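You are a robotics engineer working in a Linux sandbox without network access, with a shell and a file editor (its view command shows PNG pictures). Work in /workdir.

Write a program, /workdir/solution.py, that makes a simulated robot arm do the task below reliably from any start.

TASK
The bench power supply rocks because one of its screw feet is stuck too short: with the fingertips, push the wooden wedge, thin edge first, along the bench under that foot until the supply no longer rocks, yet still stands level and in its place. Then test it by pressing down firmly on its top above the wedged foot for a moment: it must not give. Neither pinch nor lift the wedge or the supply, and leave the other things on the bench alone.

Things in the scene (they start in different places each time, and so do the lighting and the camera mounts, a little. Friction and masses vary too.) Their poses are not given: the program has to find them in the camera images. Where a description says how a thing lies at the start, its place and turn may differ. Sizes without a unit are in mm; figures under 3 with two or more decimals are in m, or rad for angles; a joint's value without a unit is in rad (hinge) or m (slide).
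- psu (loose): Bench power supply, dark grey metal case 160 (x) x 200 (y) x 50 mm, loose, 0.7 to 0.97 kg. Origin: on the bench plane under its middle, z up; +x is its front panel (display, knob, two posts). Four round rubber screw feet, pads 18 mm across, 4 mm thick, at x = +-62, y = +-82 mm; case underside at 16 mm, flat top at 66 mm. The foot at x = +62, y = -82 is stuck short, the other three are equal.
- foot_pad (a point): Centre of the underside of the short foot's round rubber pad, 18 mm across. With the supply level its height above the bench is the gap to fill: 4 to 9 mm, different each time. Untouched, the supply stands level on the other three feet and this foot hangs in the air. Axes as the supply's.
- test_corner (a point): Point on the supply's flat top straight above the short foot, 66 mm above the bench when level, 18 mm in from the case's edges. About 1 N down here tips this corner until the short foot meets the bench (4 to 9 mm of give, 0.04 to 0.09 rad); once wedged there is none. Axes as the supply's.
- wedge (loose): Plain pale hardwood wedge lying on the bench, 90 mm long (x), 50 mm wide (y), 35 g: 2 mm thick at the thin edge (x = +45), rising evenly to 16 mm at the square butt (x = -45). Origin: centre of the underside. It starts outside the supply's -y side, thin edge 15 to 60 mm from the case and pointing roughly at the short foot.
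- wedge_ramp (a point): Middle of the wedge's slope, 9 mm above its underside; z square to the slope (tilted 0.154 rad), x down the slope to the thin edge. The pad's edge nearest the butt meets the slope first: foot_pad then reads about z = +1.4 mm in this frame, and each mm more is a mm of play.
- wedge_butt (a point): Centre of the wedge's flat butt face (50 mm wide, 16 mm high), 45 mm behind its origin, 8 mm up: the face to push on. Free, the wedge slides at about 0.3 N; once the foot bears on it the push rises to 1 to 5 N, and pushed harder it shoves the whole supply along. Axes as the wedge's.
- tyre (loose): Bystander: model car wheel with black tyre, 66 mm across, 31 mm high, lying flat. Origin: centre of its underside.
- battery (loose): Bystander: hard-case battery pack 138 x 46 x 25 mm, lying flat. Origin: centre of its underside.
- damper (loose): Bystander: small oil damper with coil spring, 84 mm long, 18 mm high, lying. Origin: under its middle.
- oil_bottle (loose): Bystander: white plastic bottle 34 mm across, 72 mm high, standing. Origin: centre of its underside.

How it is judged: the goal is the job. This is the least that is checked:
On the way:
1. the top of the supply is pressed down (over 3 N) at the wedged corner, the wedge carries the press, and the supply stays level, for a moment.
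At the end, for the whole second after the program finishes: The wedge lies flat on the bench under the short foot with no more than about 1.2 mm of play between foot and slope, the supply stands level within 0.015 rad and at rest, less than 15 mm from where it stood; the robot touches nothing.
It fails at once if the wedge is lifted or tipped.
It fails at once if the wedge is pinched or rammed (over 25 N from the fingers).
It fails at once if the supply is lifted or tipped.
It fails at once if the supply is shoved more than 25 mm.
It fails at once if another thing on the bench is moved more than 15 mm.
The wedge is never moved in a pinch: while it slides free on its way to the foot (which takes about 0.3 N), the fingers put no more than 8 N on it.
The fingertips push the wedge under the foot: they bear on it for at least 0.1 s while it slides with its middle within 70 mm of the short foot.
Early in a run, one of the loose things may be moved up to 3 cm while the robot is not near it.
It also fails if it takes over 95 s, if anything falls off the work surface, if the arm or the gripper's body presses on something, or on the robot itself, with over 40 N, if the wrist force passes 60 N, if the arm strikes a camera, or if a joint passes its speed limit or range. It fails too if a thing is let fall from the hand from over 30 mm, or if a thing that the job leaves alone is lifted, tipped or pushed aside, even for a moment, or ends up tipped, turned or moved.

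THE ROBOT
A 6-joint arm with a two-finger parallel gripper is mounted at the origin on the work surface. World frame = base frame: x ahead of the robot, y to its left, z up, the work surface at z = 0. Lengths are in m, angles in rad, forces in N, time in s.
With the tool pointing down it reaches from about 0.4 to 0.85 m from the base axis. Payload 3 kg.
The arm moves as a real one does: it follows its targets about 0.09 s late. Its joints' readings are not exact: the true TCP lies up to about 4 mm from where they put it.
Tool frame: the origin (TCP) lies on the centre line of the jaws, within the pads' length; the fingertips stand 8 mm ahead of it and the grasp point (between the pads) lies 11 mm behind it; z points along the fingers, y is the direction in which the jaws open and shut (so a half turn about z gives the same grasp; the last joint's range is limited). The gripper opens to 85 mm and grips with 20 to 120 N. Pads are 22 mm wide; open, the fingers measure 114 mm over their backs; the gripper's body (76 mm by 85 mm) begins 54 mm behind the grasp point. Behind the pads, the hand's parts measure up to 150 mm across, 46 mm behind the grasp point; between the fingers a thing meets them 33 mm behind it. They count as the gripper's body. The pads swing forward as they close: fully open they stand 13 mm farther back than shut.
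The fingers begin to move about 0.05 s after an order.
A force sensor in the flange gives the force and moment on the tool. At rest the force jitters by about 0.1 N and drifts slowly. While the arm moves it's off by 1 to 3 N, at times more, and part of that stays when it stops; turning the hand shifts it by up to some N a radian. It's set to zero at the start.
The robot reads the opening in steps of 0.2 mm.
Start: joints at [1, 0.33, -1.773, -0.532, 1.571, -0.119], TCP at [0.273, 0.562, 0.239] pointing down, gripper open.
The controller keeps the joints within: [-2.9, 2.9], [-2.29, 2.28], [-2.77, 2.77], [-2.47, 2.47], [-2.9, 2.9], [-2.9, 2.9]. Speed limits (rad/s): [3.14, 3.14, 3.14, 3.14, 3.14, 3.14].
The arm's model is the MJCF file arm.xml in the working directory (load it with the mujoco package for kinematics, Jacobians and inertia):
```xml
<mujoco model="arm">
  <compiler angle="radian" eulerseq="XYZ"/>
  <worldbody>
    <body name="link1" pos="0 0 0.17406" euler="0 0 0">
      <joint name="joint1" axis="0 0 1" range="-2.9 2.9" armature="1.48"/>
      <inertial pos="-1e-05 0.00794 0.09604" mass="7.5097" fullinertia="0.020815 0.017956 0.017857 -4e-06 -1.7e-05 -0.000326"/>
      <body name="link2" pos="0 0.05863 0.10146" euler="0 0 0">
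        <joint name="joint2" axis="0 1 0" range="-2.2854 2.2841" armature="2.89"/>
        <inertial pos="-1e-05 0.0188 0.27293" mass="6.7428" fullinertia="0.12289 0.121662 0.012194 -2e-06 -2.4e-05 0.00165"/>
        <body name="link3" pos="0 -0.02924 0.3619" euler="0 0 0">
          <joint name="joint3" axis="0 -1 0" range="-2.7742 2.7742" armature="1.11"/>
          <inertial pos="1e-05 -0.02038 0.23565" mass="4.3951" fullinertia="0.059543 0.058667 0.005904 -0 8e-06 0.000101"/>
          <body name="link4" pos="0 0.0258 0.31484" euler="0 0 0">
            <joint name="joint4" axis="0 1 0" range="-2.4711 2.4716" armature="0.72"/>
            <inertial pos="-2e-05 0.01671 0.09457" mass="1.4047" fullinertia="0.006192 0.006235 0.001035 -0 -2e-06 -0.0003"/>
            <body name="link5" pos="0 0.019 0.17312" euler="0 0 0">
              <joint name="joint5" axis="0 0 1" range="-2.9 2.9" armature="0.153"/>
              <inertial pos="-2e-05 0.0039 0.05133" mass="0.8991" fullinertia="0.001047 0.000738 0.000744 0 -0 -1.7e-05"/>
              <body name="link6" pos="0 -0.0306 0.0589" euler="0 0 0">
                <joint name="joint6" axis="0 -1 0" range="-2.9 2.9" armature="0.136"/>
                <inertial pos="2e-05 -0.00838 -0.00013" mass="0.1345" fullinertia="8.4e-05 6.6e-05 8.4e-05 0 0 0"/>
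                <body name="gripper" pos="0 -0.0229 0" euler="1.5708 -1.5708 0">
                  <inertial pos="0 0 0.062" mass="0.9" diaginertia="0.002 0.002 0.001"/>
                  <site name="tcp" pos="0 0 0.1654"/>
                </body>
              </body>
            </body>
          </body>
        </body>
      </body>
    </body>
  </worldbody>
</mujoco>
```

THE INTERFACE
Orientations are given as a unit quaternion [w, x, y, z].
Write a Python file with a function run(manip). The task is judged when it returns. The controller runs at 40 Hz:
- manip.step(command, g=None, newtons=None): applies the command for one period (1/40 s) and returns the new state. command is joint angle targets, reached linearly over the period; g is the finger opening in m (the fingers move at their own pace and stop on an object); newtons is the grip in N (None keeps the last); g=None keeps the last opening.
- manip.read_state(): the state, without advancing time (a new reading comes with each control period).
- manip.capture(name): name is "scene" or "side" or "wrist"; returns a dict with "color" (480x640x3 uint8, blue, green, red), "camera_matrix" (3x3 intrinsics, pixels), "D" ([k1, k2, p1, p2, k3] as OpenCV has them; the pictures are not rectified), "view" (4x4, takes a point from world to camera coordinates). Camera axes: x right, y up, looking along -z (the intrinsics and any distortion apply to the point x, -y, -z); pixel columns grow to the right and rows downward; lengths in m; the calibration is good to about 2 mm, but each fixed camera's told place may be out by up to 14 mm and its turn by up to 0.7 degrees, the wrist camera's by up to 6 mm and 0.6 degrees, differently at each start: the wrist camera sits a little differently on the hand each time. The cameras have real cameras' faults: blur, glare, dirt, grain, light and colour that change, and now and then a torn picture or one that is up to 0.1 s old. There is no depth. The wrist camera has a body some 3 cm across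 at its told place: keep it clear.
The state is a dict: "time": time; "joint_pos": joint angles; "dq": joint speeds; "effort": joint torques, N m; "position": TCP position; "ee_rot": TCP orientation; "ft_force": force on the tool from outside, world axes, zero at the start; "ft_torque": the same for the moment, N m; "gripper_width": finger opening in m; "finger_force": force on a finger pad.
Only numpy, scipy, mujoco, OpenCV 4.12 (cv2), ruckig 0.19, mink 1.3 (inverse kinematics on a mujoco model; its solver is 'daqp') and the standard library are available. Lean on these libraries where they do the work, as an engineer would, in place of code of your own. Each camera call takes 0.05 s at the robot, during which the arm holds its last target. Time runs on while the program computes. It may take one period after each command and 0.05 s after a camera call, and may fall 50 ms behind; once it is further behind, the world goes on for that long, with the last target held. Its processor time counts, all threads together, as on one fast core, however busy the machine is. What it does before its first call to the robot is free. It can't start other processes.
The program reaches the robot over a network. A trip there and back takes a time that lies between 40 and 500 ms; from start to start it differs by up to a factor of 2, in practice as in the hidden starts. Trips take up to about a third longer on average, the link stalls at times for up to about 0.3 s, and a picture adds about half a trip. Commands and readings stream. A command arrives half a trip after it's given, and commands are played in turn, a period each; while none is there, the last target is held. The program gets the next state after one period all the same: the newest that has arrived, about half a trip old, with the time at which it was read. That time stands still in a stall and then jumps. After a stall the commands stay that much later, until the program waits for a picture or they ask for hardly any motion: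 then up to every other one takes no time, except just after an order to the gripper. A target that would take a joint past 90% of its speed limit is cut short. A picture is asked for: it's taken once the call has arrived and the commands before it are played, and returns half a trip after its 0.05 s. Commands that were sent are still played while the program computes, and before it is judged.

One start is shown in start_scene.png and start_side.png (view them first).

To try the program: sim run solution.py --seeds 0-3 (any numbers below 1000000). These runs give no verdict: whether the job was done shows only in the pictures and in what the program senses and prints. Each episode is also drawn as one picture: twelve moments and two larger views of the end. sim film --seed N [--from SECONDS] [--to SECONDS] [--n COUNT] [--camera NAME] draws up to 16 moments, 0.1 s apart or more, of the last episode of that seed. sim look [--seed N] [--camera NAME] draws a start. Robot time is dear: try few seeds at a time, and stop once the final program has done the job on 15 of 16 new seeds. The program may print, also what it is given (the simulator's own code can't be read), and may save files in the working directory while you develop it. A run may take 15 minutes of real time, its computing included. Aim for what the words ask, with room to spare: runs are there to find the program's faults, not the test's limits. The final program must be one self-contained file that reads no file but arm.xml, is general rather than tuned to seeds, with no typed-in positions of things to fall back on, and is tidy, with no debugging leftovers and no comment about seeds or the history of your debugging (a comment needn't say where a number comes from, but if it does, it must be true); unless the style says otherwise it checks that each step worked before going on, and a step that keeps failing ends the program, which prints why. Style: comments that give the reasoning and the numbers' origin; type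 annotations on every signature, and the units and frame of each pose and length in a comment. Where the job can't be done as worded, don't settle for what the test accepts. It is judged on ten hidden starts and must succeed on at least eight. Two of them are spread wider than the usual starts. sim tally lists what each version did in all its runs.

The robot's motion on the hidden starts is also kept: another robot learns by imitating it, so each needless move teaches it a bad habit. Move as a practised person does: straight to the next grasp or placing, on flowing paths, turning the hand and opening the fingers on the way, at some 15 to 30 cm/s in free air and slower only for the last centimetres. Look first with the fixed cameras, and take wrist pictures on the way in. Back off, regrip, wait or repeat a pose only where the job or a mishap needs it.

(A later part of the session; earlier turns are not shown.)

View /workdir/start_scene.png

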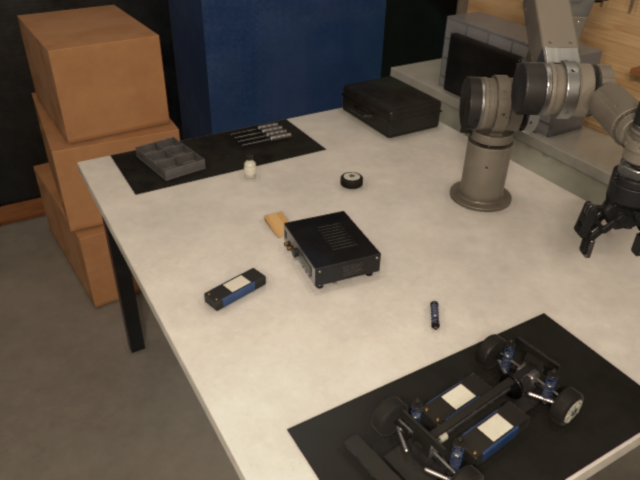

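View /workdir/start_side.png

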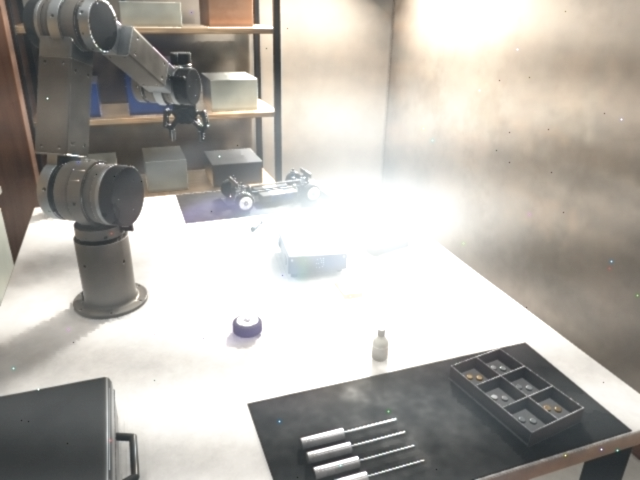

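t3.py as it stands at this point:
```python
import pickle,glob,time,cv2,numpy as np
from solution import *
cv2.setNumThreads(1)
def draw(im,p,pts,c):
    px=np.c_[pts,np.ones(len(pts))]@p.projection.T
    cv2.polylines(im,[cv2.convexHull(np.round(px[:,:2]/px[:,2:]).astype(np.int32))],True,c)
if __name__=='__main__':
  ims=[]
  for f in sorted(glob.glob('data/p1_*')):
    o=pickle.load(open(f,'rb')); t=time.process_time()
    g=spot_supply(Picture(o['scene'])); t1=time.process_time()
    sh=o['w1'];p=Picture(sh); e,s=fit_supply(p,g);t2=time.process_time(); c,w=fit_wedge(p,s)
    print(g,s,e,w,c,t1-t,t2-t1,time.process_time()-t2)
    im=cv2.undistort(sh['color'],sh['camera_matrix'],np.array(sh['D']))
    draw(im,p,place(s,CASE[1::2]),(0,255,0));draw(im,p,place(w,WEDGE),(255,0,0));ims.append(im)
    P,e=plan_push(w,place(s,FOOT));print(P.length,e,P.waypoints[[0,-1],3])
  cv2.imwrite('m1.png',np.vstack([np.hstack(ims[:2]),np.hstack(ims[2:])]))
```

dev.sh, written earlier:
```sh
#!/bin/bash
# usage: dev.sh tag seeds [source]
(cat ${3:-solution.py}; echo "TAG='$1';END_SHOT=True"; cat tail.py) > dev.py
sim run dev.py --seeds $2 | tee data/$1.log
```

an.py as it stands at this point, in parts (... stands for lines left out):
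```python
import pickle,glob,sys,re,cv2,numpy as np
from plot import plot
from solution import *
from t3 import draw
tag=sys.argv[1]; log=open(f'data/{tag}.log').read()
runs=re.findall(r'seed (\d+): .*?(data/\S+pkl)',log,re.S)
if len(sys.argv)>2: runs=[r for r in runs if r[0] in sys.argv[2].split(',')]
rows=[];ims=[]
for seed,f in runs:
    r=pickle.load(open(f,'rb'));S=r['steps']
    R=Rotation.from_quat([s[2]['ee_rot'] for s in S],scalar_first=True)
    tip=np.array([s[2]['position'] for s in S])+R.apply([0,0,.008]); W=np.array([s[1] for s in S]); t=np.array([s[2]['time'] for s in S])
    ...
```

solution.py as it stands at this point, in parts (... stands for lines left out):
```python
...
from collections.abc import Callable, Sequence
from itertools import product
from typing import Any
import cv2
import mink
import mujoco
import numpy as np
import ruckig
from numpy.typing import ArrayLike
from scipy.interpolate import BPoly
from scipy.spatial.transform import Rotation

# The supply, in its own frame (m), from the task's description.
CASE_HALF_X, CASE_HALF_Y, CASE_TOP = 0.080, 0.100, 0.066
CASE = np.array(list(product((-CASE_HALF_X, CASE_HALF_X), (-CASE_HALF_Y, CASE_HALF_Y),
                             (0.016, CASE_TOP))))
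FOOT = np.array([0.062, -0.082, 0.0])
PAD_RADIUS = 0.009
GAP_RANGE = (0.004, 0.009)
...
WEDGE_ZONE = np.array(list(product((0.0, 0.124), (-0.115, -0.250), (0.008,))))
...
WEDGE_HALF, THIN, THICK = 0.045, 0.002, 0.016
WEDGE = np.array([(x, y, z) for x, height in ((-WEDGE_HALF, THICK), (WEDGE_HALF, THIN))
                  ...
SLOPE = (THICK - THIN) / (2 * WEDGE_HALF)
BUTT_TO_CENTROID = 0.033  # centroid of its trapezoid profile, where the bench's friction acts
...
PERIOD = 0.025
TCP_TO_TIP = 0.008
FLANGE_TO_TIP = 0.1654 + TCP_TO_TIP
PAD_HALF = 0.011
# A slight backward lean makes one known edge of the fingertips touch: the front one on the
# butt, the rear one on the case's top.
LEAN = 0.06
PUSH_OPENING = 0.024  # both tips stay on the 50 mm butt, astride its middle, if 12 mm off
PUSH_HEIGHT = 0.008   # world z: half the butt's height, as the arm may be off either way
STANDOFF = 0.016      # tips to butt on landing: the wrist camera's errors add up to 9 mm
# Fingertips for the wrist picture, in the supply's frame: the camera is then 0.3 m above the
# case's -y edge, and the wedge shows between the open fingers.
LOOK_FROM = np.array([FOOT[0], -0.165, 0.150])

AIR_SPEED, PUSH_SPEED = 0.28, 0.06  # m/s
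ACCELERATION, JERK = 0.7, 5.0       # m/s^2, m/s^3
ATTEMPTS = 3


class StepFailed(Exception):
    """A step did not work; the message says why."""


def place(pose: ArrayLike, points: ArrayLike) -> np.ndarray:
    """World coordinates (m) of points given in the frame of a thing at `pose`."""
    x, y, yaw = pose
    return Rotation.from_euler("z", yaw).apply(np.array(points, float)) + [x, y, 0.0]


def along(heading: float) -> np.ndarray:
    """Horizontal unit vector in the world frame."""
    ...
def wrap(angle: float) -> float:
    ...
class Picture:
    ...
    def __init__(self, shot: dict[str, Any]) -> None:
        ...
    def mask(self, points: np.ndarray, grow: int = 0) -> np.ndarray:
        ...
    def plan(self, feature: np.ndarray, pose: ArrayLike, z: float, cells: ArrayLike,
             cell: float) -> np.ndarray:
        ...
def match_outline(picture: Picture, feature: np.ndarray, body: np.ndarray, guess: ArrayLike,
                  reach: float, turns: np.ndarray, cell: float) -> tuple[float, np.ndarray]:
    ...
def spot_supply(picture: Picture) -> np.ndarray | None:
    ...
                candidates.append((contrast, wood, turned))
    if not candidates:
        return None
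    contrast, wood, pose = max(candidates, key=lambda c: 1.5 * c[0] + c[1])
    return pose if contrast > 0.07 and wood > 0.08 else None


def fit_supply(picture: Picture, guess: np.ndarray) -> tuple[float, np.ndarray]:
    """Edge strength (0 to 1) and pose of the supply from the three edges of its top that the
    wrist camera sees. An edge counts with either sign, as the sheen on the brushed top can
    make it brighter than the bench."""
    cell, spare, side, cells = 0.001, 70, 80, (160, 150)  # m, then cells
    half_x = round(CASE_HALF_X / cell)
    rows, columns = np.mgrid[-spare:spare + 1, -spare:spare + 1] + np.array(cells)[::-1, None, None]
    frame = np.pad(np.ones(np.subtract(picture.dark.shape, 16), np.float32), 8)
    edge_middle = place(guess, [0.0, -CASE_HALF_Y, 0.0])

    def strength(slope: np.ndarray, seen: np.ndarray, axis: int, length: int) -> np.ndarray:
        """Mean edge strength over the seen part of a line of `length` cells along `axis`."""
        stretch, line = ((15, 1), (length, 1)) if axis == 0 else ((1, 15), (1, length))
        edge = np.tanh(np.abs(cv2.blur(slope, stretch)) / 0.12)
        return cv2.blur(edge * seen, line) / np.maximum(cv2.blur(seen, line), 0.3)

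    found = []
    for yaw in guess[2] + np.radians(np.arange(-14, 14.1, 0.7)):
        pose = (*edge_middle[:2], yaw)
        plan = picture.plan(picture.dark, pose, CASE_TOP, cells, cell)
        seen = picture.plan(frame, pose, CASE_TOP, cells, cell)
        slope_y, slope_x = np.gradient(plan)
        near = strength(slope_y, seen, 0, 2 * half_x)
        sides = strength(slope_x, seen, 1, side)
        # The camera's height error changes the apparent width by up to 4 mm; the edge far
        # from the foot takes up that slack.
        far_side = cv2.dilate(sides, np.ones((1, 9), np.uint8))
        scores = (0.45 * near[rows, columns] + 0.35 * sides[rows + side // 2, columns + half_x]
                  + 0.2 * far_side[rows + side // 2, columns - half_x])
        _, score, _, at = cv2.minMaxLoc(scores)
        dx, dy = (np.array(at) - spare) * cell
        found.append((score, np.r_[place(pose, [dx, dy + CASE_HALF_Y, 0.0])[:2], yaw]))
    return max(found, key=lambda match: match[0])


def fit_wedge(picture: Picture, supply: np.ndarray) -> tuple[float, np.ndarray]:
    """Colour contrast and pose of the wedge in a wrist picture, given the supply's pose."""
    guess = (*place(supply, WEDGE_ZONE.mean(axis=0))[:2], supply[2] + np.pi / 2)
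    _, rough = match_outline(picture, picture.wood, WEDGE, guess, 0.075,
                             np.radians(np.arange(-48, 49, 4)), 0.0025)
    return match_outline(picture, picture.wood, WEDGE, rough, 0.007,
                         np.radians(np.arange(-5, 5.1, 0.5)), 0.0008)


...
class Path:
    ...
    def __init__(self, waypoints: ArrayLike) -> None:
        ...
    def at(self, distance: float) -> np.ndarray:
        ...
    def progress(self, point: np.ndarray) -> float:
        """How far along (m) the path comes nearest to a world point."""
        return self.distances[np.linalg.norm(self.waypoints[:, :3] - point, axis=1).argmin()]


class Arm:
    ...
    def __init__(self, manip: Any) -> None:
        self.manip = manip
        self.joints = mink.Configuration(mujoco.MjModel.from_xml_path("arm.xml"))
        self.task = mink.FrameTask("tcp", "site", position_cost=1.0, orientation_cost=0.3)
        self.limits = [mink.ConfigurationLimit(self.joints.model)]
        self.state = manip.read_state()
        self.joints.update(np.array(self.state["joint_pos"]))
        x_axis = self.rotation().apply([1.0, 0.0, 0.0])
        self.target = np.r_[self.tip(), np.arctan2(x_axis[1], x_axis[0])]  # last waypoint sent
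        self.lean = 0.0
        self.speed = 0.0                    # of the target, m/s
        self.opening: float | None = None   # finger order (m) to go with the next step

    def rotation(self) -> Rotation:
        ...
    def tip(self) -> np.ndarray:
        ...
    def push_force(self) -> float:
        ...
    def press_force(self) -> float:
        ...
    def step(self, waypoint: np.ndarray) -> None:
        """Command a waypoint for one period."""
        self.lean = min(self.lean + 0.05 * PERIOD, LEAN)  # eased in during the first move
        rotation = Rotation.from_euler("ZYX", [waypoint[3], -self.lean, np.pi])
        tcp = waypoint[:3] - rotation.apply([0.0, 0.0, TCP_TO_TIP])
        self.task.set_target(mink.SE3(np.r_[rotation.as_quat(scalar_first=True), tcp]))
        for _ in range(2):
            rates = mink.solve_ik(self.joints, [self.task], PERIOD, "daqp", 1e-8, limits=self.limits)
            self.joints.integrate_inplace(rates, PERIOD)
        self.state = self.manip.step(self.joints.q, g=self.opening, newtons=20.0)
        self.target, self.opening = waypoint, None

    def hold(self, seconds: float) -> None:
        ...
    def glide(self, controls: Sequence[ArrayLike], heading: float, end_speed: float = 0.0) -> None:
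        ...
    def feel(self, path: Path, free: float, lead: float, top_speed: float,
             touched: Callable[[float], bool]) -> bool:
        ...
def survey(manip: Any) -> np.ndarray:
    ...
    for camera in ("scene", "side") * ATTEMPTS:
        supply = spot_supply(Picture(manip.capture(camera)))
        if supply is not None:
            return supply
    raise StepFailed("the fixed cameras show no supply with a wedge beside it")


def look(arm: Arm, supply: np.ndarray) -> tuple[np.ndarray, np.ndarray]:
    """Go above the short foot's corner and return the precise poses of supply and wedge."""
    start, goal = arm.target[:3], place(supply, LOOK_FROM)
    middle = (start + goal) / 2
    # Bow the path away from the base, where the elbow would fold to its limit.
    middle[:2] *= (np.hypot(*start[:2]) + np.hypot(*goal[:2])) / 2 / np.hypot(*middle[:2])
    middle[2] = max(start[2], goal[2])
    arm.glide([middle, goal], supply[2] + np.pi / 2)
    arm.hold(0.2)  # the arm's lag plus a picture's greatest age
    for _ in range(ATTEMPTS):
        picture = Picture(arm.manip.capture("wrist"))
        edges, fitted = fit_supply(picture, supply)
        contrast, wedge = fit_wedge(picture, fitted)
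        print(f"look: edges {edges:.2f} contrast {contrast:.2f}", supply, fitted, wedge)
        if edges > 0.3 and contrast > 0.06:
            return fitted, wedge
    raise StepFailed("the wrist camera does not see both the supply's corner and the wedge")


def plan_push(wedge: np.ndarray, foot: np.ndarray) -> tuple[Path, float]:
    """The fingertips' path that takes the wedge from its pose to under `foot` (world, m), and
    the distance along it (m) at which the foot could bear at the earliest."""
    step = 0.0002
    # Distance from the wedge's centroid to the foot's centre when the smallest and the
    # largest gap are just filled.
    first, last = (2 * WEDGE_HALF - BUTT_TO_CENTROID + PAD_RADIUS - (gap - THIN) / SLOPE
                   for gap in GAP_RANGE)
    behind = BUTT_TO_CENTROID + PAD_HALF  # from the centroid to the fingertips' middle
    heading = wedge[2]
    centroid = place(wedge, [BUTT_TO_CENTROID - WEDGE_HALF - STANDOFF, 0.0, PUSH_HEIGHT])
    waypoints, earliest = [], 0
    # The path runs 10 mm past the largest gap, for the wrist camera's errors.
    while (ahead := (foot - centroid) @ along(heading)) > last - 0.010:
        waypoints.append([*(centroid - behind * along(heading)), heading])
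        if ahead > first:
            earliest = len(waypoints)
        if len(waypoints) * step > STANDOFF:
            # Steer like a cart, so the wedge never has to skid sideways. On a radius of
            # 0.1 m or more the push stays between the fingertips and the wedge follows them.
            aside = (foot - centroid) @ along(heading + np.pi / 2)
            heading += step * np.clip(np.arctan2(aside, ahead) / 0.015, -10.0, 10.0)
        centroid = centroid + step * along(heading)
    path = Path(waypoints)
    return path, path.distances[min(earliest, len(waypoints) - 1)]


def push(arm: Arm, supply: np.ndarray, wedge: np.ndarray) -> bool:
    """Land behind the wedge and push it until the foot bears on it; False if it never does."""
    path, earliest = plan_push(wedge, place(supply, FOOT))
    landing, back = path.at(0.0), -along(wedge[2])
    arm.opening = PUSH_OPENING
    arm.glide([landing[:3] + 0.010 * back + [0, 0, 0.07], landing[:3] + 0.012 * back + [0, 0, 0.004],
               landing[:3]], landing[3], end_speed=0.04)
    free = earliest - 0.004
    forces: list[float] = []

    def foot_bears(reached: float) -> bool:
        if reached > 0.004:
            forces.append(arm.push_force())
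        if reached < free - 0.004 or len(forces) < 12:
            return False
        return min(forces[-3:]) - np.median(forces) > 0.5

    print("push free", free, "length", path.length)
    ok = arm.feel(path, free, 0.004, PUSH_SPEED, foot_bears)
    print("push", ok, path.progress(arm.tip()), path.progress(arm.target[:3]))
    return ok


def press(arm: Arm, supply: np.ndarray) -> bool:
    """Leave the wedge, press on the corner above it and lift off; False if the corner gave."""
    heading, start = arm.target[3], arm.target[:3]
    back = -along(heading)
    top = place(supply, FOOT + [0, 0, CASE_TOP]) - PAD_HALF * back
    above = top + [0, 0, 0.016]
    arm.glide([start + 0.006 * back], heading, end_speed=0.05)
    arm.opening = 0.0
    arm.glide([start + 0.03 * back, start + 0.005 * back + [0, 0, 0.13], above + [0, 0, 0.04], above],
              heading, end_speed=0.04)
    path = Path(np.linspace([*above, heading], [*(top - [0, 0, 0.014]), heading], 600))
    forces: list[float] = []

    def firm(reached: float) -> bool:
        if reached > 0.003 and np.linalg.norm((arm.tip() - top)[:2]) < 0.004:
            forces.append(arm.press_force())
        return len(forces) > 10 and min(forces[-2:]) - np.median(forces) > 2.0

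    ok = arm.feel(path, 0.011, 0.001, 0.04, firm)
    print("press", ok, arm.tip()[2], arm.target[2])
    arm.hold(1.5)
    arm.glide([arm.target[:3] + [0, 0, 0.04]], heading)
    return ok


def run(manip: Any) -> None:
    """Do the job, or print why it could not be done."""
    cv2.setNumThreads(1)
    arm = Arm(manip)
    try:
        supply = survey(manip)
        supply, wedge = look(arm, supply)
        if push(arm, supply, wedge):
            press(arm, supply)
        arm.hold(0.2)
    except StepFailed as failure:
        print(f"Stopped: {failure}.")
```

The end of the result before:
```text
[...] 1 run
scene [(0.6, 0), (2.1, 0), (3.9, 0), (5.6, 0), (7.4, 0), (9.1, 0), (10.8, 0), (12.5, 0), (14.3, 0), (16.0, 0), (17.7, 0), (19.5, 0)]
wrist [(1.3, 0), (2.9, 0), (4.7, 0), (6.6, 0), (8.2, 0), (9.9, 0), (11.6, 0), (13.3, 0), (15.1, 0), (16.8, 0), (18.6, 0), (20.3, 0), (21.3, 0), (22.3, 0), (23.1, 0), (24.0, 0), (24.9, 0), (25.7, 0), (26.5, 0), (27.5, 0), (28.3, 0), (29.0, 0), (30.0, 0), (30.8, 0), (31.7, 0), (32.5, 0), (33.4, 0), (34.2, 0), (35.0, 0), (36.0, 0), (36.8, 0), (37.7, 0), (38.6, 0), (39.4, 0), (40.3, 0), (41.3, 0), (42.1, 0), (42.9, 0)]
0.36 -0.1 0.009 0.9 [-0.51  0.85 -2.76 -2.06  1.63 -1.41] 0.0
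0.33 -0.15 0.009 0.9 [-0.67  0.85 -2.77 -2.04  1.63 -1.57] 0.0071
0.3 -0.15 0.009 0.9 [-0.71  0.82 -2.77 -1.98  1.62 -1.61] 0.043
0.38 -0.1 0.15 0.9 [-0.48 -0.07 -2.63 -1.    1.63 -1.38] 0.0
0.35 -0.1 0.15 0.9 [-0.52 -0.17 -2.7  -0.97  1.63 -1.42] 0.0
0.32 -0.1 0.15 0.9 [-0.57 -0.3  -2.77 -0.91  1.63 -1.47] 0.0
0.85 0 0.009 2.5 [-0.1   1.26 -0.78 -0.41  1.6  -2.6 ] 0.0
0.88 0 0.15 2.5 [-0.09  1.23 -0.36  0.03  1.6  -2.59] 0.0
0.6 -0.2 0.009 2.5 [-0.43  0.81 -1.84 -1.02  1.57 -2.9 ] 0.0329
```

```bash
cd /workdir; python - <<'E'
s=open('solution.py').read()
def rep(a,b):
    global s
    assert s.count(a)==1,a
    s=s.replace(a,b)
rep("PUSH_HEIGHT = 0.008   # world z: half the butt's height, as the arm may be off either way",
    "# World z of the tips on the 16 mm butt. The arm may be 4 mm off either way, and sticking\n# joints were seen to dip the tips 3 mm more as the stroke begins.\nPUSH_HEIGHT = 0.009")
rep("STANDOFF = 0.016      # tips","STANDOFF = 0.016  # tips")
rep("ATTEMPTS = 3\n","""ATTEMPTS = 3

# Forces (N). Free, the wedge takes 0.3 N, and 1 N or more once the foot bears on it.
SEATED_RISE = 0.45   # above free sliding; the reading scatters by about 0.05 N
BLOCKED_RISE = 3.0   # before the foot can be reached, this means something is in the way
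TIPPING_FORCE = 0.5  # half of the 1 N that tips an unsupported corner
TOUCH_FORCE = 2.0    # more than an unsupported corner resists
FIRM_FORCE = 6.0     # twice the 3 N that counts as a press
""")
# fit_supply
a=s.index("    cell, spare, side, cells =");b=s.index("def fit_wedge")
s=s[:a]+'''    cell = 0.001  # m; the lengths below are in cells
    spare = 90    # the fixed camera's error, up to 60 mm on the bench, plus a 30 mm nudge
    side, half_x = 80, round(CASE_HALF_X / cell)  # lengths used: of a side, of half the near edge
    nx, ny = spare + half_x + 5, spare + side
    frame = np.pad(np.ones(np.subtract(picture.dark.shape, 16), np.float32), 8)
    edge_middle = place(guess, [0.0, -CASE_HALF_Y, 0.0])

    def strength(slope: np.ndarray, seen: np.ndarray, line: tuple[int, int]) -> np.ndarray:
        """Mean edge strength over the seen part of a `line` (cells in x, y) about each cell."""
        smoothed = cv2.blur(slope, (min(line[0], 15), min(line[1], 15)))  # averages out grain
        edge = np.tanh(np.abs(smoothed) / 0.12)  # a strong edge must not outvote the others
        return cv2.blur(edge * seen, line) / np.maximum(cv2.blur(seen, line), 0.3)

    def window(strengths: np.ndarray, dx: int, dy: int) -> np.ndarray:
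        """The strengths at an offset (cells) from each candidate for the near edge's middle."""
        return strengths[ny + dy - spare:ny + dy + spare + 1, nx + dx - spare:nx + dx + spare + 1]

    found = []
    for yaw in guess[2] + np.radians(np.arange(-12, 12.1, 1.0)):
        pose = (*edge_middle[:2], yaw)
        slope_y, slope_x = np.gradient(picture.plan(picture.dark, pose, CASE_TOP, (nx, ny), cell))
        seen = picture.plan(frame, pose, CASE_TOP, (nx, ny), cell)
        near, sides = strength(slope_y, seen, (2 * half_x, 1)), strength(slope_x, seen, (1, side))
        # The camera's height error changes the apparent width by up to 4 mm; the edge far
        # from the foot takes up that slack.
        far_side = cv2.dilate(sides, np.ones((1, 9), np.uint8))
        scores = (0.45 * window(near, 0, 0) + 0.35 * window(sides, half_x, side // 2)
                  + 0.2 * window(far_side, -half_x, side // 2))
        _, score, _, at = cv2.minMaxLoc(scores)
        dx, dy = (np.array(at) - spare) * cell
        found.append((score, np.r_[place(pose, [dx, dy + CASE_HALF_Y, 0.0])[:2], yaw]))
    return max(found, key=lambda match: match[0])


'''+s[b:]
rep('''        """How far along (m) the path comes nearest to a world point."""
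        return self.distances[np.linalg.norm(self.waypoints[:, :3] - point, axis=1).argmin()]''',
'''        """How far along (m) a world point lies; 0 if it has not joined the path yet."""
        gaps = np.linalg.norm(self.waypoints[:, :3] - point, axis=1)
        return self.distances[gaps.argmin()] if gaps.min() < 0.006 else 0.0''')
rep('''        self.task = mink.FrameTask("tcp", "site", position_cost=1.0, orientation_cost=0.3)
        self.limits = [mink.ConfigurationLimit(self.joints.model)]''',
'''        # Orientation is cheap, so near a joint's limit the hand tilts and the tips keep their way.
        self.task = mink.FrameTask("tcp", "site", position_cost=1.0, orientation_cost=0.03)
        self.limits = [mink.ConfigurationLimit(self.joints.model, min_distance_from_limits=0.03)]''')
rep('''        self.state = self.manip.step(''','''        miss = self.task.compute_error(self.joints)
        if np.linalg.norm(miss[:3]) > 0.004 or np.linalg.norm(miss[3:]) > 0.2:
            raise StepFailed(f"the arm cannot reach {np.round(waypoint, 3)}")
        self.state = self.manip.step(''')
a=s.index("def look(")
s=s[:a]+'''def look(arm: Arm, supply: np.ndarray) -> tuple[np.ndarray, np.ndarray]:
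    """Go above the short foot's corner and return the precise poses of supply and wedge."""
    for _ in range(ATTEMPTS):
        start, goal = arm.target[:3], place(supply, LOOK_FROM)
        if np.linalg.norm(goal - start) > 0.02:
            # Stay high, and bow the path away from the base, where the elbow would fold up.
            middle = np.r_[(start + goal)[:2] / 2, max(start[2], goal[2])]
            middle[:2] *= (np.hypot(*start[:2]) + np.hypot(*goal[:2])) / 2 / np.hypot(*middle[:2])
            arm.opening = FULL_OPENING
            arm.glide([middle, goal], supply[2] + np.pi / 2)
            arm.hold(0.2)  # the arm's lag plus a picture's greatest age
        picture = Picture(arm.manip.capture("wrist"))
        edges, fitted = fit_supply(picture, supply)
        if edges > 0.55:
            supply = fitted  # if the wedge is not seen, the next try is better centred
            contrast, wedge = fit_wedge(picture, supply)
            if contrast > 0.06:
                return supply, wedge
    raise StepFailed("the wrist camera does not see both the supply's corner and the wedge")


def plan_push(wedge: np.ndarray, foot: np.ndarray) -> tuple[Path, float]:
    """The fingertips' path that takes the wedge from its pose to under `foot` (world, m), and
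    the distance along it (m) at which the foot could bear at the earliest."""
    step = 0.0002  # m
    # From the wedge's centroid to the foot's centre (m) when the least and the greatest gap
    # are just filled.
    first, last = (2 * WEDGE_HALF - BUTT_TO_CENTROID + PAD_RADIUS - (gap - THIN) / SLOPE
                   for gap in GAP_RANGE)
    behind = BUTT_TO_CENTROID + PAD_HALF  # from the centroid to the point between the tips
    heading = wedge[2]
    centroid = place(wedge, [BUTT_TO_CENTROID - WEDGE_HALF - STANDOFF, 0.0, PUSH_HEIGHT])
    waypoints, earliest = [], 0
    # The path runs 10 mm past the greatest gap, for the wrist camera's errors.
    while (ahead := (foot - centroid) @ along(heading)) > last - 0.010:
        waypoints.append([*(centroid - behind * along(heading)), heading])
        aside = (foot - centroid) @ along(heading + np.pi / 2)
        if ahead > first:
            earliest = len(waypoints) - 1
        if len(waypoints) * step > STANDOFF:
            # Steer like a cart, so the wedge never has to skid sideways, and finish the turn
            # before the foot. On a radius of 0.1 m or more the wedge follows both tips.
            curvature = np.arctan2(aside, ahead) / max((ahead - first) / 2, 0.010)
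            heading += step * np.clip(curvature, -10.0, 10.0)
        centroid = centroid + step * along(heading)
    # The 18 mm pad stays wholly on the 50 mm wedge if it is within 16 mm of the middle.
    if len(waypoints) * step < STANDOFF or abs(aside) > 0.016:
        raise StepFailed("the wedge lies so that no push from behind brings it under the foot")
    path = Path(waypoints)
    return path, path.distances[earliest]


def push(arm: Arm, supply: np.ndarray, wedge: np.ndarray) -> str | None:
    """Land behind the wedge and push it until the foot bears on it. Returns what went wrong."""
    path, earliest = plan_push(wedge, place(supply, FOOT))
    landing, back = path.at(0.0), -along(wedge[2])
    arm.opening = PUSH_OPENING
    arm.glide([landing[:3] + 0.010 * back + 0.070 * UP, landing[:3] + 0.012 * back + 0.004 * UP,
               landing[:3]], landing[3], end_speed=LANDING_SPEED)
    free = earliest - 0.004  # the camera's usual error along the stroke
    forces: list[float] = []

    def resisted(reached: float) -> bool:
        """Whether three readings in a row stand above the stroke's usual force."""
        if reached > 0.003:
            forces.append(arm.push_force())
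        limit = SEATED_RISE if reached > free - 0.004 else BLOCKED_RISE
        return len(forces) > 10 and min(forces[-3:]) - np.median(forces) > limit

    # Running on by 4.5 mm at most raises the foot 0.7 mm: 0.006 rad, well within level.
    if not arm.feel(path, free, 0.0045, PUSH_SPEED, resisted):
        return "the foot never bore on the wedge"
    if path.progress(arm.tip()) < free - 0.008:
        return "the push was blocked short of the foot"
    return None


def leave_wedge(arm: Arm, onward: Sequence[np.ndarray], end_speed: float = 0.0) -> None:
    """Fly up from the butt and on through the control points `onward` (world, m). The curve
    starts straight back, so the tips have let go before they rise and cannot lift the wedge."""
    start, heading = arm.target[:3], arm.target[3]
    back = -along(heading)
    arm.glide([start + 0.012 * back, start + 0.025 * back, start + 0.010 * back + 0.150 * UP,
               *onward], heading, end_speed)


def press(arm: Arm, supply: np.ndarray) -> str | None:
    """Press on the corner above the wedge and lift off again. Returns what went wrong."""
    heading = arm.target[3]
    # The tips' rear edge touches first, so that edge is aimed at the test corner.
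    top = place(supply, FOOT + CASE_TOP * UP) + PAD_HALF * along(heading)
    above = top + 0.016 * UP
    arm.opening = 0.0
    leave_wedge(arm, [above + 0.035 * UP, above], LANDING_SPEED)
    # A level top is met within the arm's 4 mm error; at 6 mm below, the corner has given.
    path = Path(np.linspace([*above, heading], [*(top - 0.006 * UP), heading], 600))
    free = 0.011
    depths: list[float] = []
    forces: list[float] = []

    def touched(reached: float) -> bool:
        """Whether two readings in a row stand above the unloaded ones."""
        if reached > 0.005:
            depths.append(reached)
            forces.append(arm.press_force())
        return len(forces) > 8 and min(forces[-2:]) - np.median(forces[:30]) > TOUCH_FORCE

    # The contact was measured at about 20 N/mm, so the lead has to be short.
    if not arm.feel(path, free, 0.0012, LANDING_SPEED, touched):
        fault = "the corner sank without resisting"
    else:
        unloaded = np.median(forces[:30])
        # With play, the tips carry the tipping force for a stretch before the hard stop.
        early = [force for force, depth in zip(forces, depths)
                 if 0.0004 < depths[-1] - depth < 0.0012]
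        if early and np.median(early) - unloaded > TIPPING_FORCE:
            fault = "the corner gave before the wedge carried it"
        else:
            fault = bear_down(arm, unloaded)
    arm.glide([arm.target[:3] + 0.04 * UP], heading)
    return fault


def bear_down(arm: Arm, unloaded: float) -> str | None:
    """From first touch, press firmly for half a second. `unloaded` is the press force's reading
    in free air (N). Returns what went wrong."""
    height, held = arm.tip()[2], 0.0
    for _ in range(round(5.0 / PERIOD)):
        load = arm.press_force() - unloaded
        # Once firm, the press counts as held unless the load sags by a quarter.
        held = held + PERIOD if load > FIRM_FORCE * (0.75 if held else 1.0) else 0.0
        if height - arm.tip()[2] > 0.0012:
            return "the corner gave under the press"
        if held >= 0.5:
            print(f"Pressed the corner with {load:.0f} N and it did not give.")
            return None
        arm.step(arm.target - [0.0, 0.0, 0.0 if held else 0.0003 * PERIOD, 0.0])
    return "the press never became firm"


def run(manip: Any) -> None:
    """Do the job, or print why it could not be done."""
    cv2.setNumThreads(1)
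    arm = Arm(manip)
    try:
        supply = survey(manip)
        for _ in range(ATTEMPTS):
            supply, wedge = look(arm, supply)
            if fault := push(arm, supply, wedge):
                leave_wedge(arm, [place(supply, LOOK_FROM)])
                arm.opening = FULL_OPENING
                arm.hold(0.6)  # for the fingers to clear the camera's view
            elif not (fault := press(arm, supply)):
                return
            print(f"Not done yet: {fault}.")
        raise StepFailed(f"after {ATTEMPTS} attempts, {fault}")
    except StepFailed as failure:
        print(f"Stopped: {failure}.")
'''
rep("AIR_SPEED, PUSH_SPEED = 0.28, 0.06  # m/s\nACCELERATION, JERK = 0.7, 5.0       # m/s^2, m/s^3","AIR_SPEED, PUSH_SPEED, LANDING_SPEED = 0.28, 0.06, 0.04  # m/s\nACCELERATION, JERK = 0.7, 5.0  # m/s^2, m/s^3")
rep("PUSH_OPENING = 0.024 ","FULL_OPENING = 0.085\nPUSH_OPENING = 0.024 ")
rep("# The supply, in its own frame","UP = np.array([0.0, 0.0, 1.0])\n\n# The supply, in its own frame")
open('solution.py','w').write(s)
E
python t3.py; python - <<'E'
from solution import *
# clearance of the pad's front edge over the case on the way to the press, nearest and farthest butt
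for d in (.030,.036,.068):
    st=np.array([-d-.011,0,.009]);b=np.array([-1.,0,0]);ab=np.array([.029,0,.082])
    C=BPoly(np.array([st,st+.012*b,st+.025*b,st+.01*b+.15*UP,ab+.035*UP,ab])[:,None],[0,1])(np.linspace(0,1,500))
    e=C+[.011,0,0];print(d,np.hypot(np.maximum(-e[:,0],0),np.maximum(e[:,2]-.066,0)).min(),C[:,2].max(),(st-C)[:,0].max(), C[np.argmax((st-C)[:,0]>.003),2])
E
cat >> tail.py <<'E'
def _wrap(n):
    f=globals()[n]
    def g(*a):
        r=f(*a); print(' ',n,r[0].length if n=='plan_push' else r[0].__round__(2),r[1]); return r
    globals()[n]=g
for _n in('fit_supply','fit_wedge','plan_push'): _wrap(_n)
E
./dev.sh b 29,32,14,15,21,44; python an.py b
```

View /workdir/m2.png

View /workdir/m1.png

```text
[ 0.577      0.092     -0.2443461] [ 0.57387864  0.09068364 -0.2268928 ] 0.9714372158050537 [ 0.60493602 -0.10688586  1.49225651] 0.12606705725193024 0.07814175400000001 0.1862979389999999 0.0343434680000001
0.12121564620615963 0.07901561692466334 [1.49225651 1.46242671]
[0.44       0.095      0.06981317] [0.419681   0.08922233 0.08726646] 0.9737479090690613 [ 0.48815099 -0.09387955  1.51843645] 0.14908266067504883 0.048753606999999866 0.11280241600000007 0.04546343899999994
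0.12385157607226267 0.08165148856347672 [1.51843645 1.57366526]
[0.53       0.073      0.20943951] [0.50532598 0.03723294 0.17453293] 0.7865239381790161 [ 0.59387485 -0.11762829  1.76278254] 0.13332322239875793 0.05327886699999995 0.1255472310000001 0.026087956999999884
0.1028387659295386 0.06063860809084876 [1.76278254 1.72298219]
[ 0.44        0.095      -0.41887902] [ 0.4591036   0.10817621 -0.43633231] 0.9575961232185364 [ 0.45476686 -0.0709273   1.24791042] 0.1629626750946045 0.05697362700000008 0.12209225299999993 0.028104499999999977
0.09960068469210905 0.05740068134979809 [1.24791042 1.25302675]
0.03 0.016 0.10867723185144798 0.011299022053715461 0.00919444806244603
0.036 0.016 0.10867723185144798 0.011161342657434223 0.00919444806244603
0.068 0.016 0.10867723185144798 0.010538099816747942 0.00919444806244603
seed 29: ran (19.84 s, 0.13 s of it while the program computed)
  peaks (forces smoothed over 0.04 s; joint_speed as a share of its limit): {'wrist_N': 13.87, 'joint_speed': 0.29}
  printed:
      fit_supply 0.98 [0.4197 0.0892 0.0873]
      fit_wedge 0.16 [ 0.4882 -0.0939  1.5097]
      plan_push 0.12387191671149694 0.08167179479696958
    Pressed the corner with 12 N and it did not give.
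    data/b_13816482.pkl
seed 32: ran (23.41 s, 0.23 s of it while the program computed)
  peaks (forces smoothed over 0.04 s; joint_speed as a share of its limit): {'wrist_N': 15.29, 'joint_speed': 0.37}
  printed:
      fit_supply 0.99 [ 0.4583  0.1064 -0.4363]
      fit_wedge 0.17 [ 0.4548 -0.071   1.2392]
      plan_push 0.09780932009652919 0.05560926993179703
    Pressed the corner with 13 N and it did not give.
    data/b_13818674.pkl
seed 14: ran (21.75 s, 0.12 s of it while the program computed)
  peaks (forces smoothed over 0.04 s; joint_speed as a share of its limit): {'wrist_N': 16.17, 'joint_speed': 0.39}
  printed:
      fit_supply 0.98 [0.4341 0.1299 0.5585]
      fit_wedge 0.16 [0.5784 0.018  2.1118]
      plan_push 0.10622310176185992 0.06422302428902828
    Pressed the corner with 13 N and it did not give.
    data/b_13818457.pkl
seed 15: ran (23.62 s, 0.23 s of it while the program computed)
  peaks (forces smoothed over 0.04 s; joint_speed as a share of its limit): {'wrist_N': 14.4, 'joint_speed': 0.29}
  printed:
      fit_supply 0.97 [ 0.574   0.0113 -0.6807]
      fit_wedge 0.14 [ 0.5064 -0.1596  0.8814]
      plan_push 0.11051152814077378 0.06851122103299656
    Pressed the corner with 12 N and it did not give.
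    data/b_13818066.pkl
seed 21: ran (20.36 s, 0.17 s of it while the program computed)
  peaks (forces smoothed over 0.04 s; joint_speed as a share of its limit): {'wrist_N': 8.83, 'joint_speed': 0.2}
  printed:
      fit_supply 0.95 [ 0.5758  0.0902 -0.2269]
      fit_wedge 0.16 [ 0.6052 -0.1073  1.4923]
      plan_push 0.12144081360023423 0.07924073790054992
    Pressed the corner with 7 N and it did not give.
    data/b_13841754.pkl
seed 44: ran (18.0 s, 0.08 s of it while the program computed)
  peaks (forces smoothed over 0.04 s; joint_speed as a share of its limit): {'wrist_N': 10.2, 'joint_speed': 0.24}
  printed:
      fit_supply 0.98 [ 0.5189  0.0581 -0.0349]
      fit_wedge 0.16 [ 0.582  -0.1439  1.597 ]
      plan_push 0.13500117717412904 0.0928011757386658
    Pressed the corner with 9 N and it did not give.
    data/b_13840137.pkl
seed 14 drawn, picture: /workdir/pics/film_14_14.png
seed 15 drawn, picture: /workdir/pics/film_14_15.png
seed 21 drawn, picture: /workdir/pics/film_14_21.png
seed 29 drawn, picture: /workdir/pics/film_14_29.png
seed 32 drawn, picture: /workdir/pics/film_14_32.png
seed 44 drawn, picture: /workdir/pics/film_14_44.png
6 run
```

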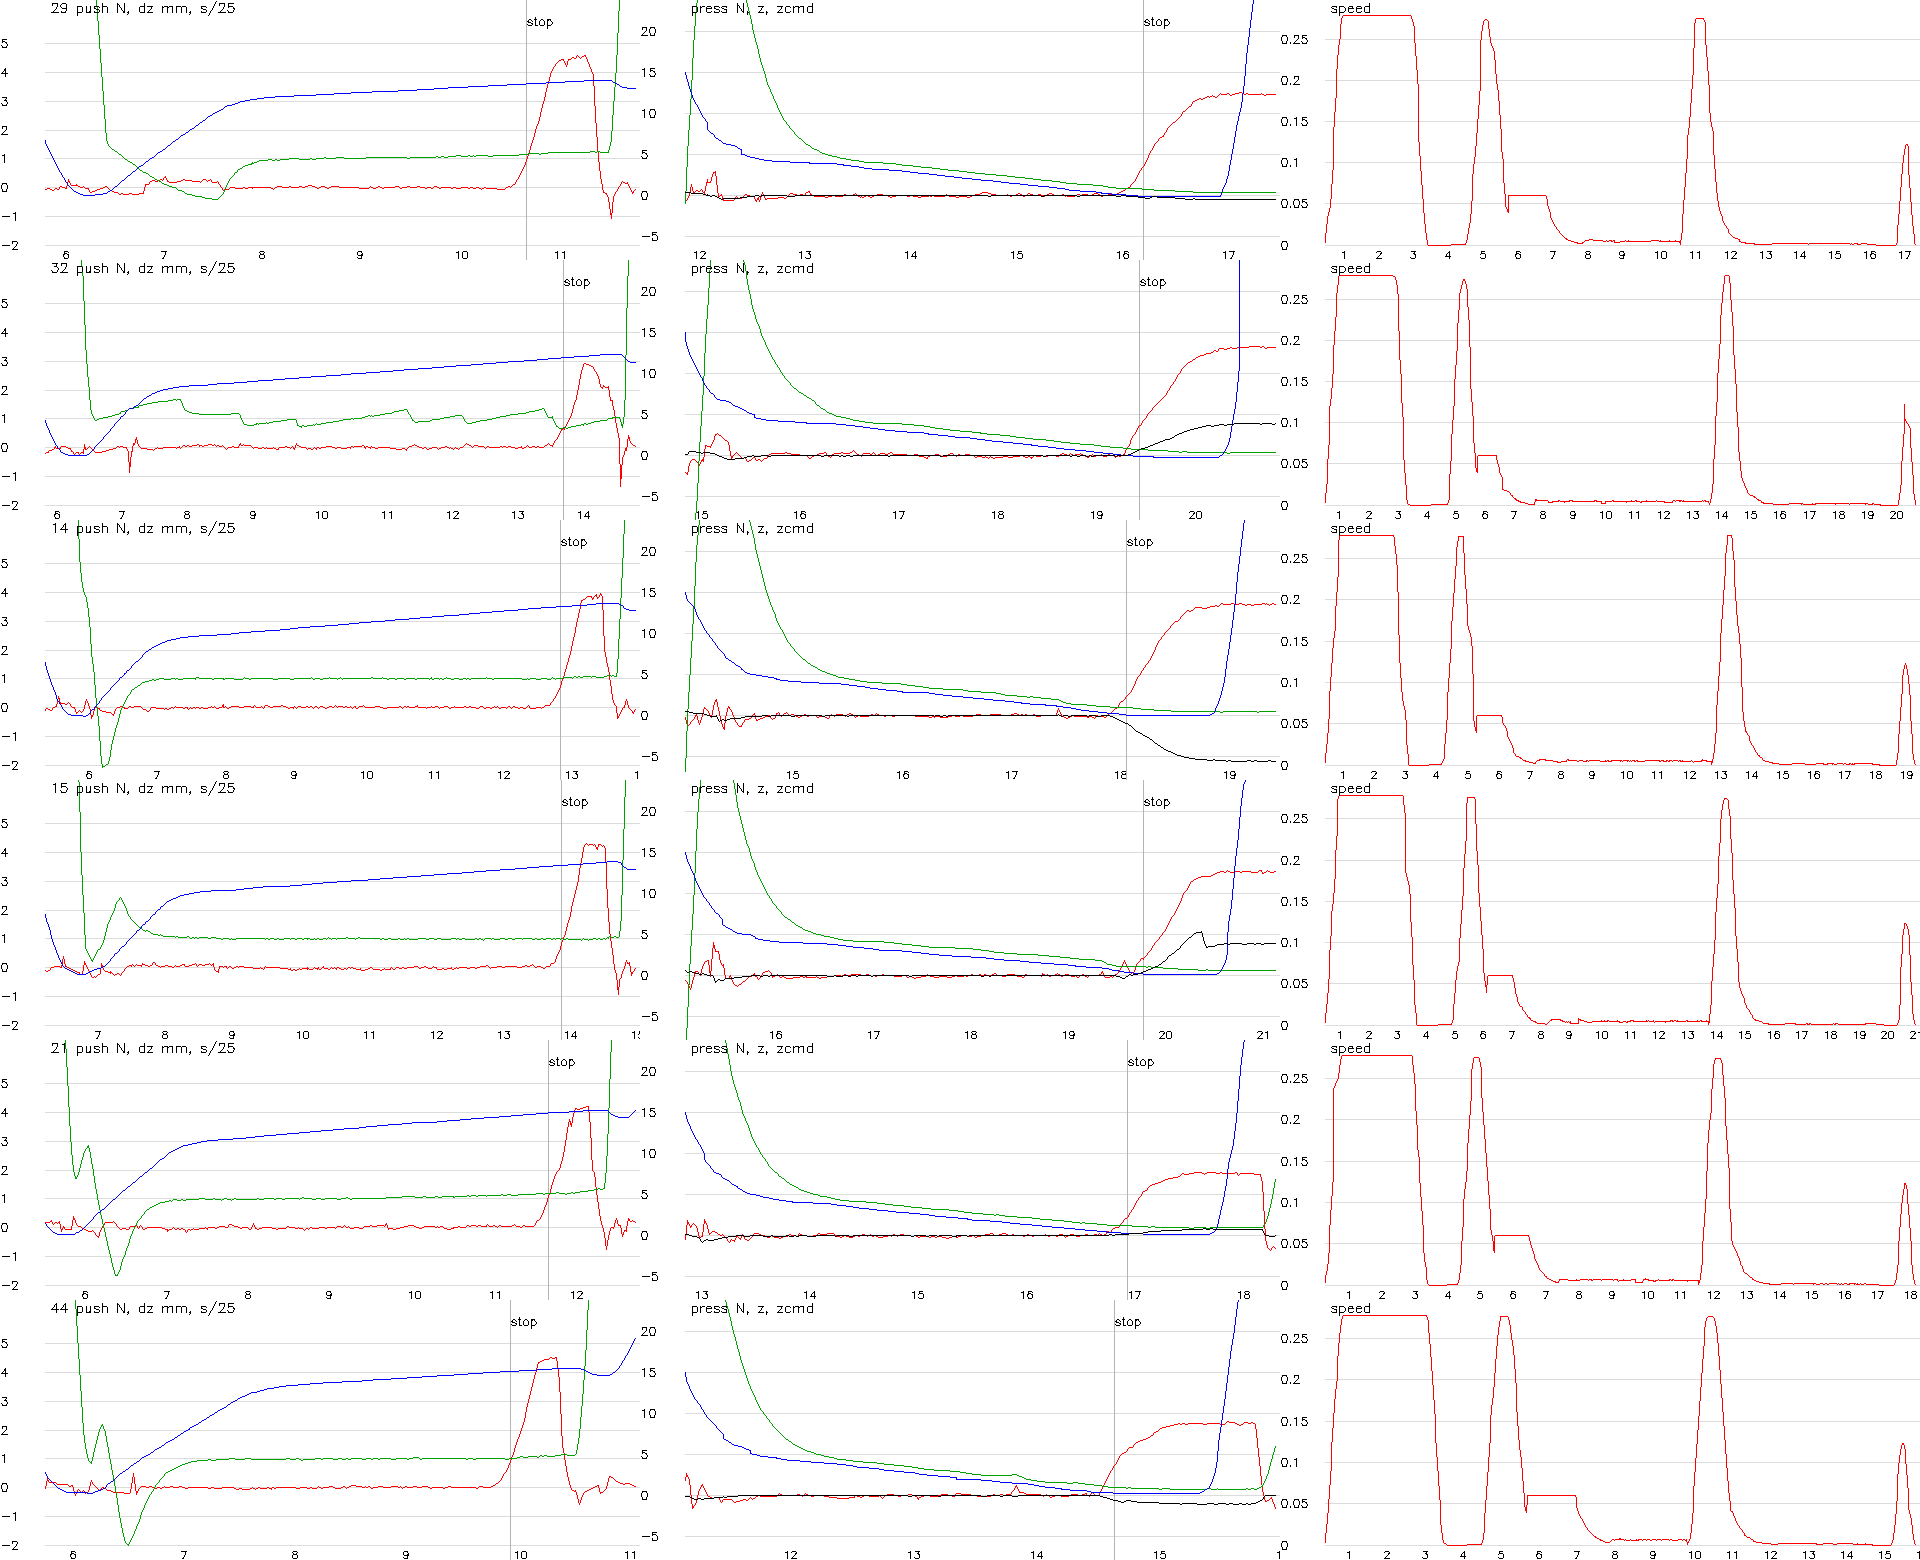

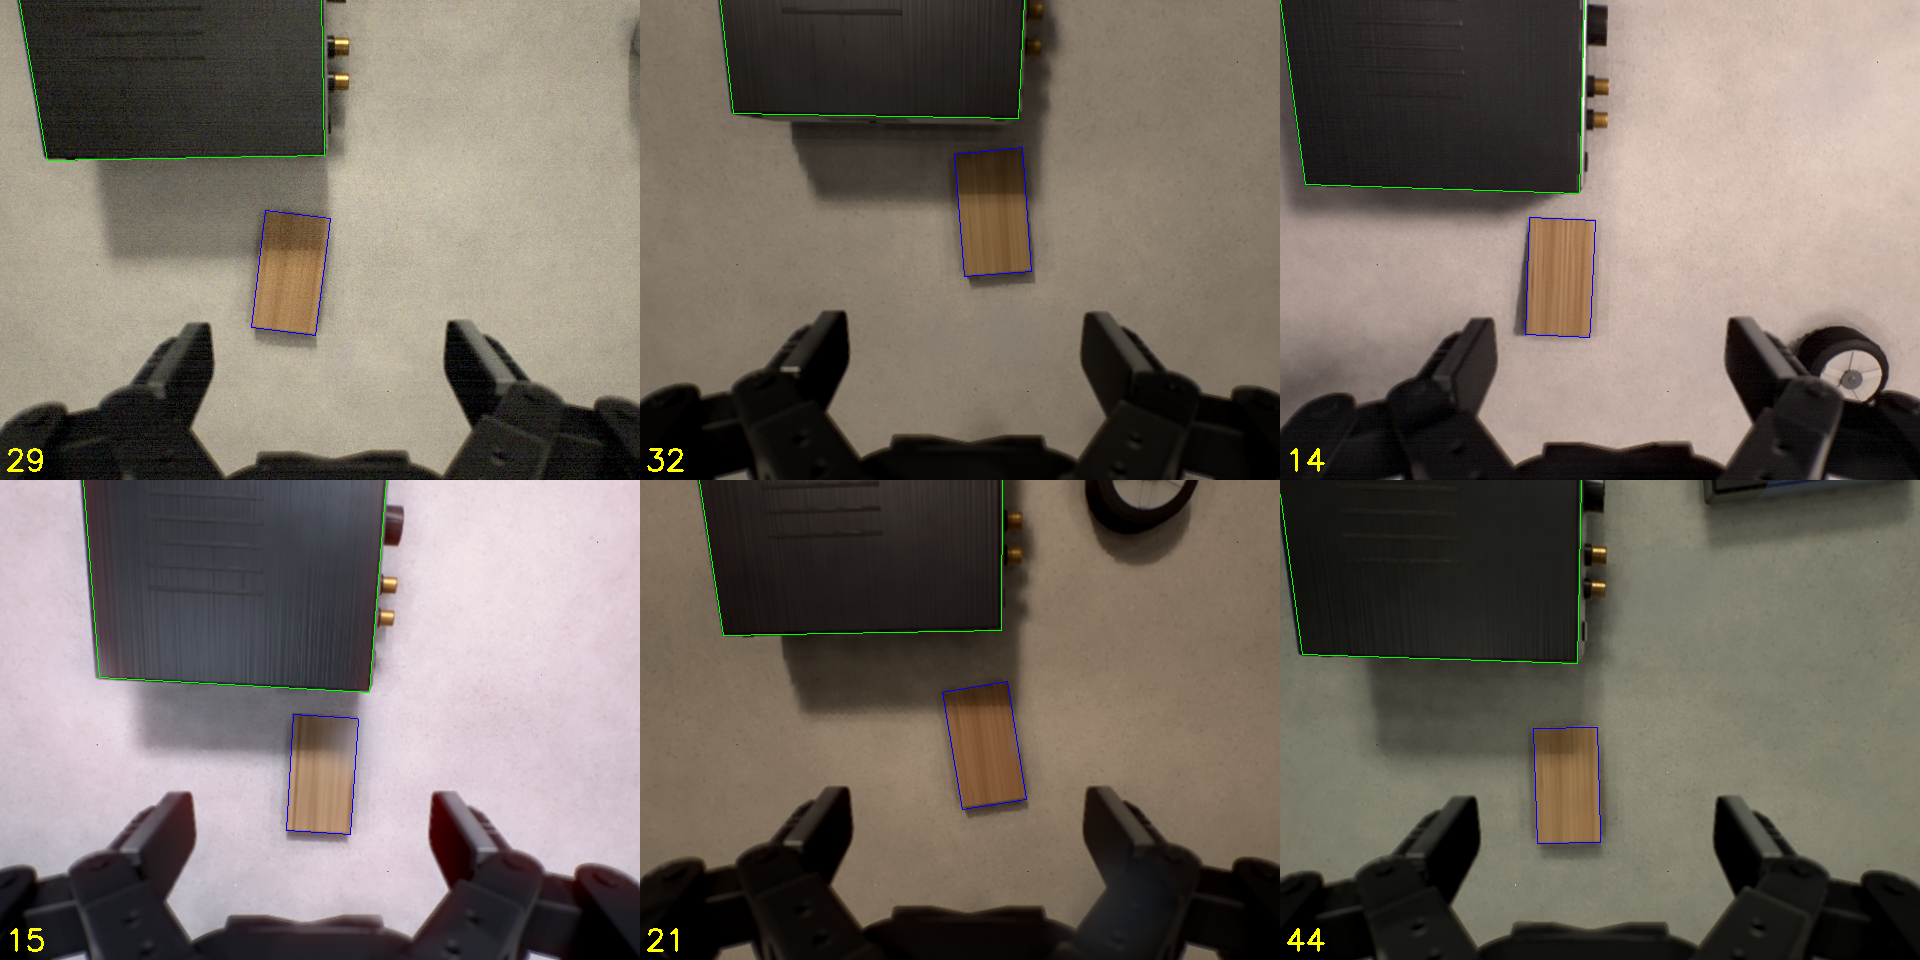

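```bash
cd /workdir; cat > t5.py <<'E'
import pickle,sys,re,cv2,numpy as np
ims=[]
for tag in sys.argv[1:]:
  for seed,f in re.findall(r'seed (\d+): .*?(data/\S+pkl)',open(f'data/{tag}.log').read(),re.S):
    sh=pickle.load(open(f,'rb'))['shots'];a=sh[0][1]['color'].mean(2);b=[s for s in sh if s[0]=='end'][0][1]['color'].mean(2)
    a*=170/np.median(a[250:400,250:450]);b*=170/np.median(b[250:400,250:450])
    im=np.clip(np.dstack([b,b,a]),0,255).astype(np.uint8)[110:380,150:520].copy();cv2.putText(im,seed,(5,260),0,.8,(0,255,255),2);ims.append(cv2.resize(im,None,fx=1.3,fy=1.3))
while len(ims)%4: ims.append(ims[0]*0)
cv2.imwrite('m1.png',np.vstack([np.hstack(ims[i:i+4]) for i in range(0,len(ims),4)]))
E
python t5.py a b; sim film --seed 32 --from 12.5 --to 15.2 --n 8 --camera wrist
```

View /workdir/m1.png

```text
picture: /workdir/pics/part_1_32.png
```

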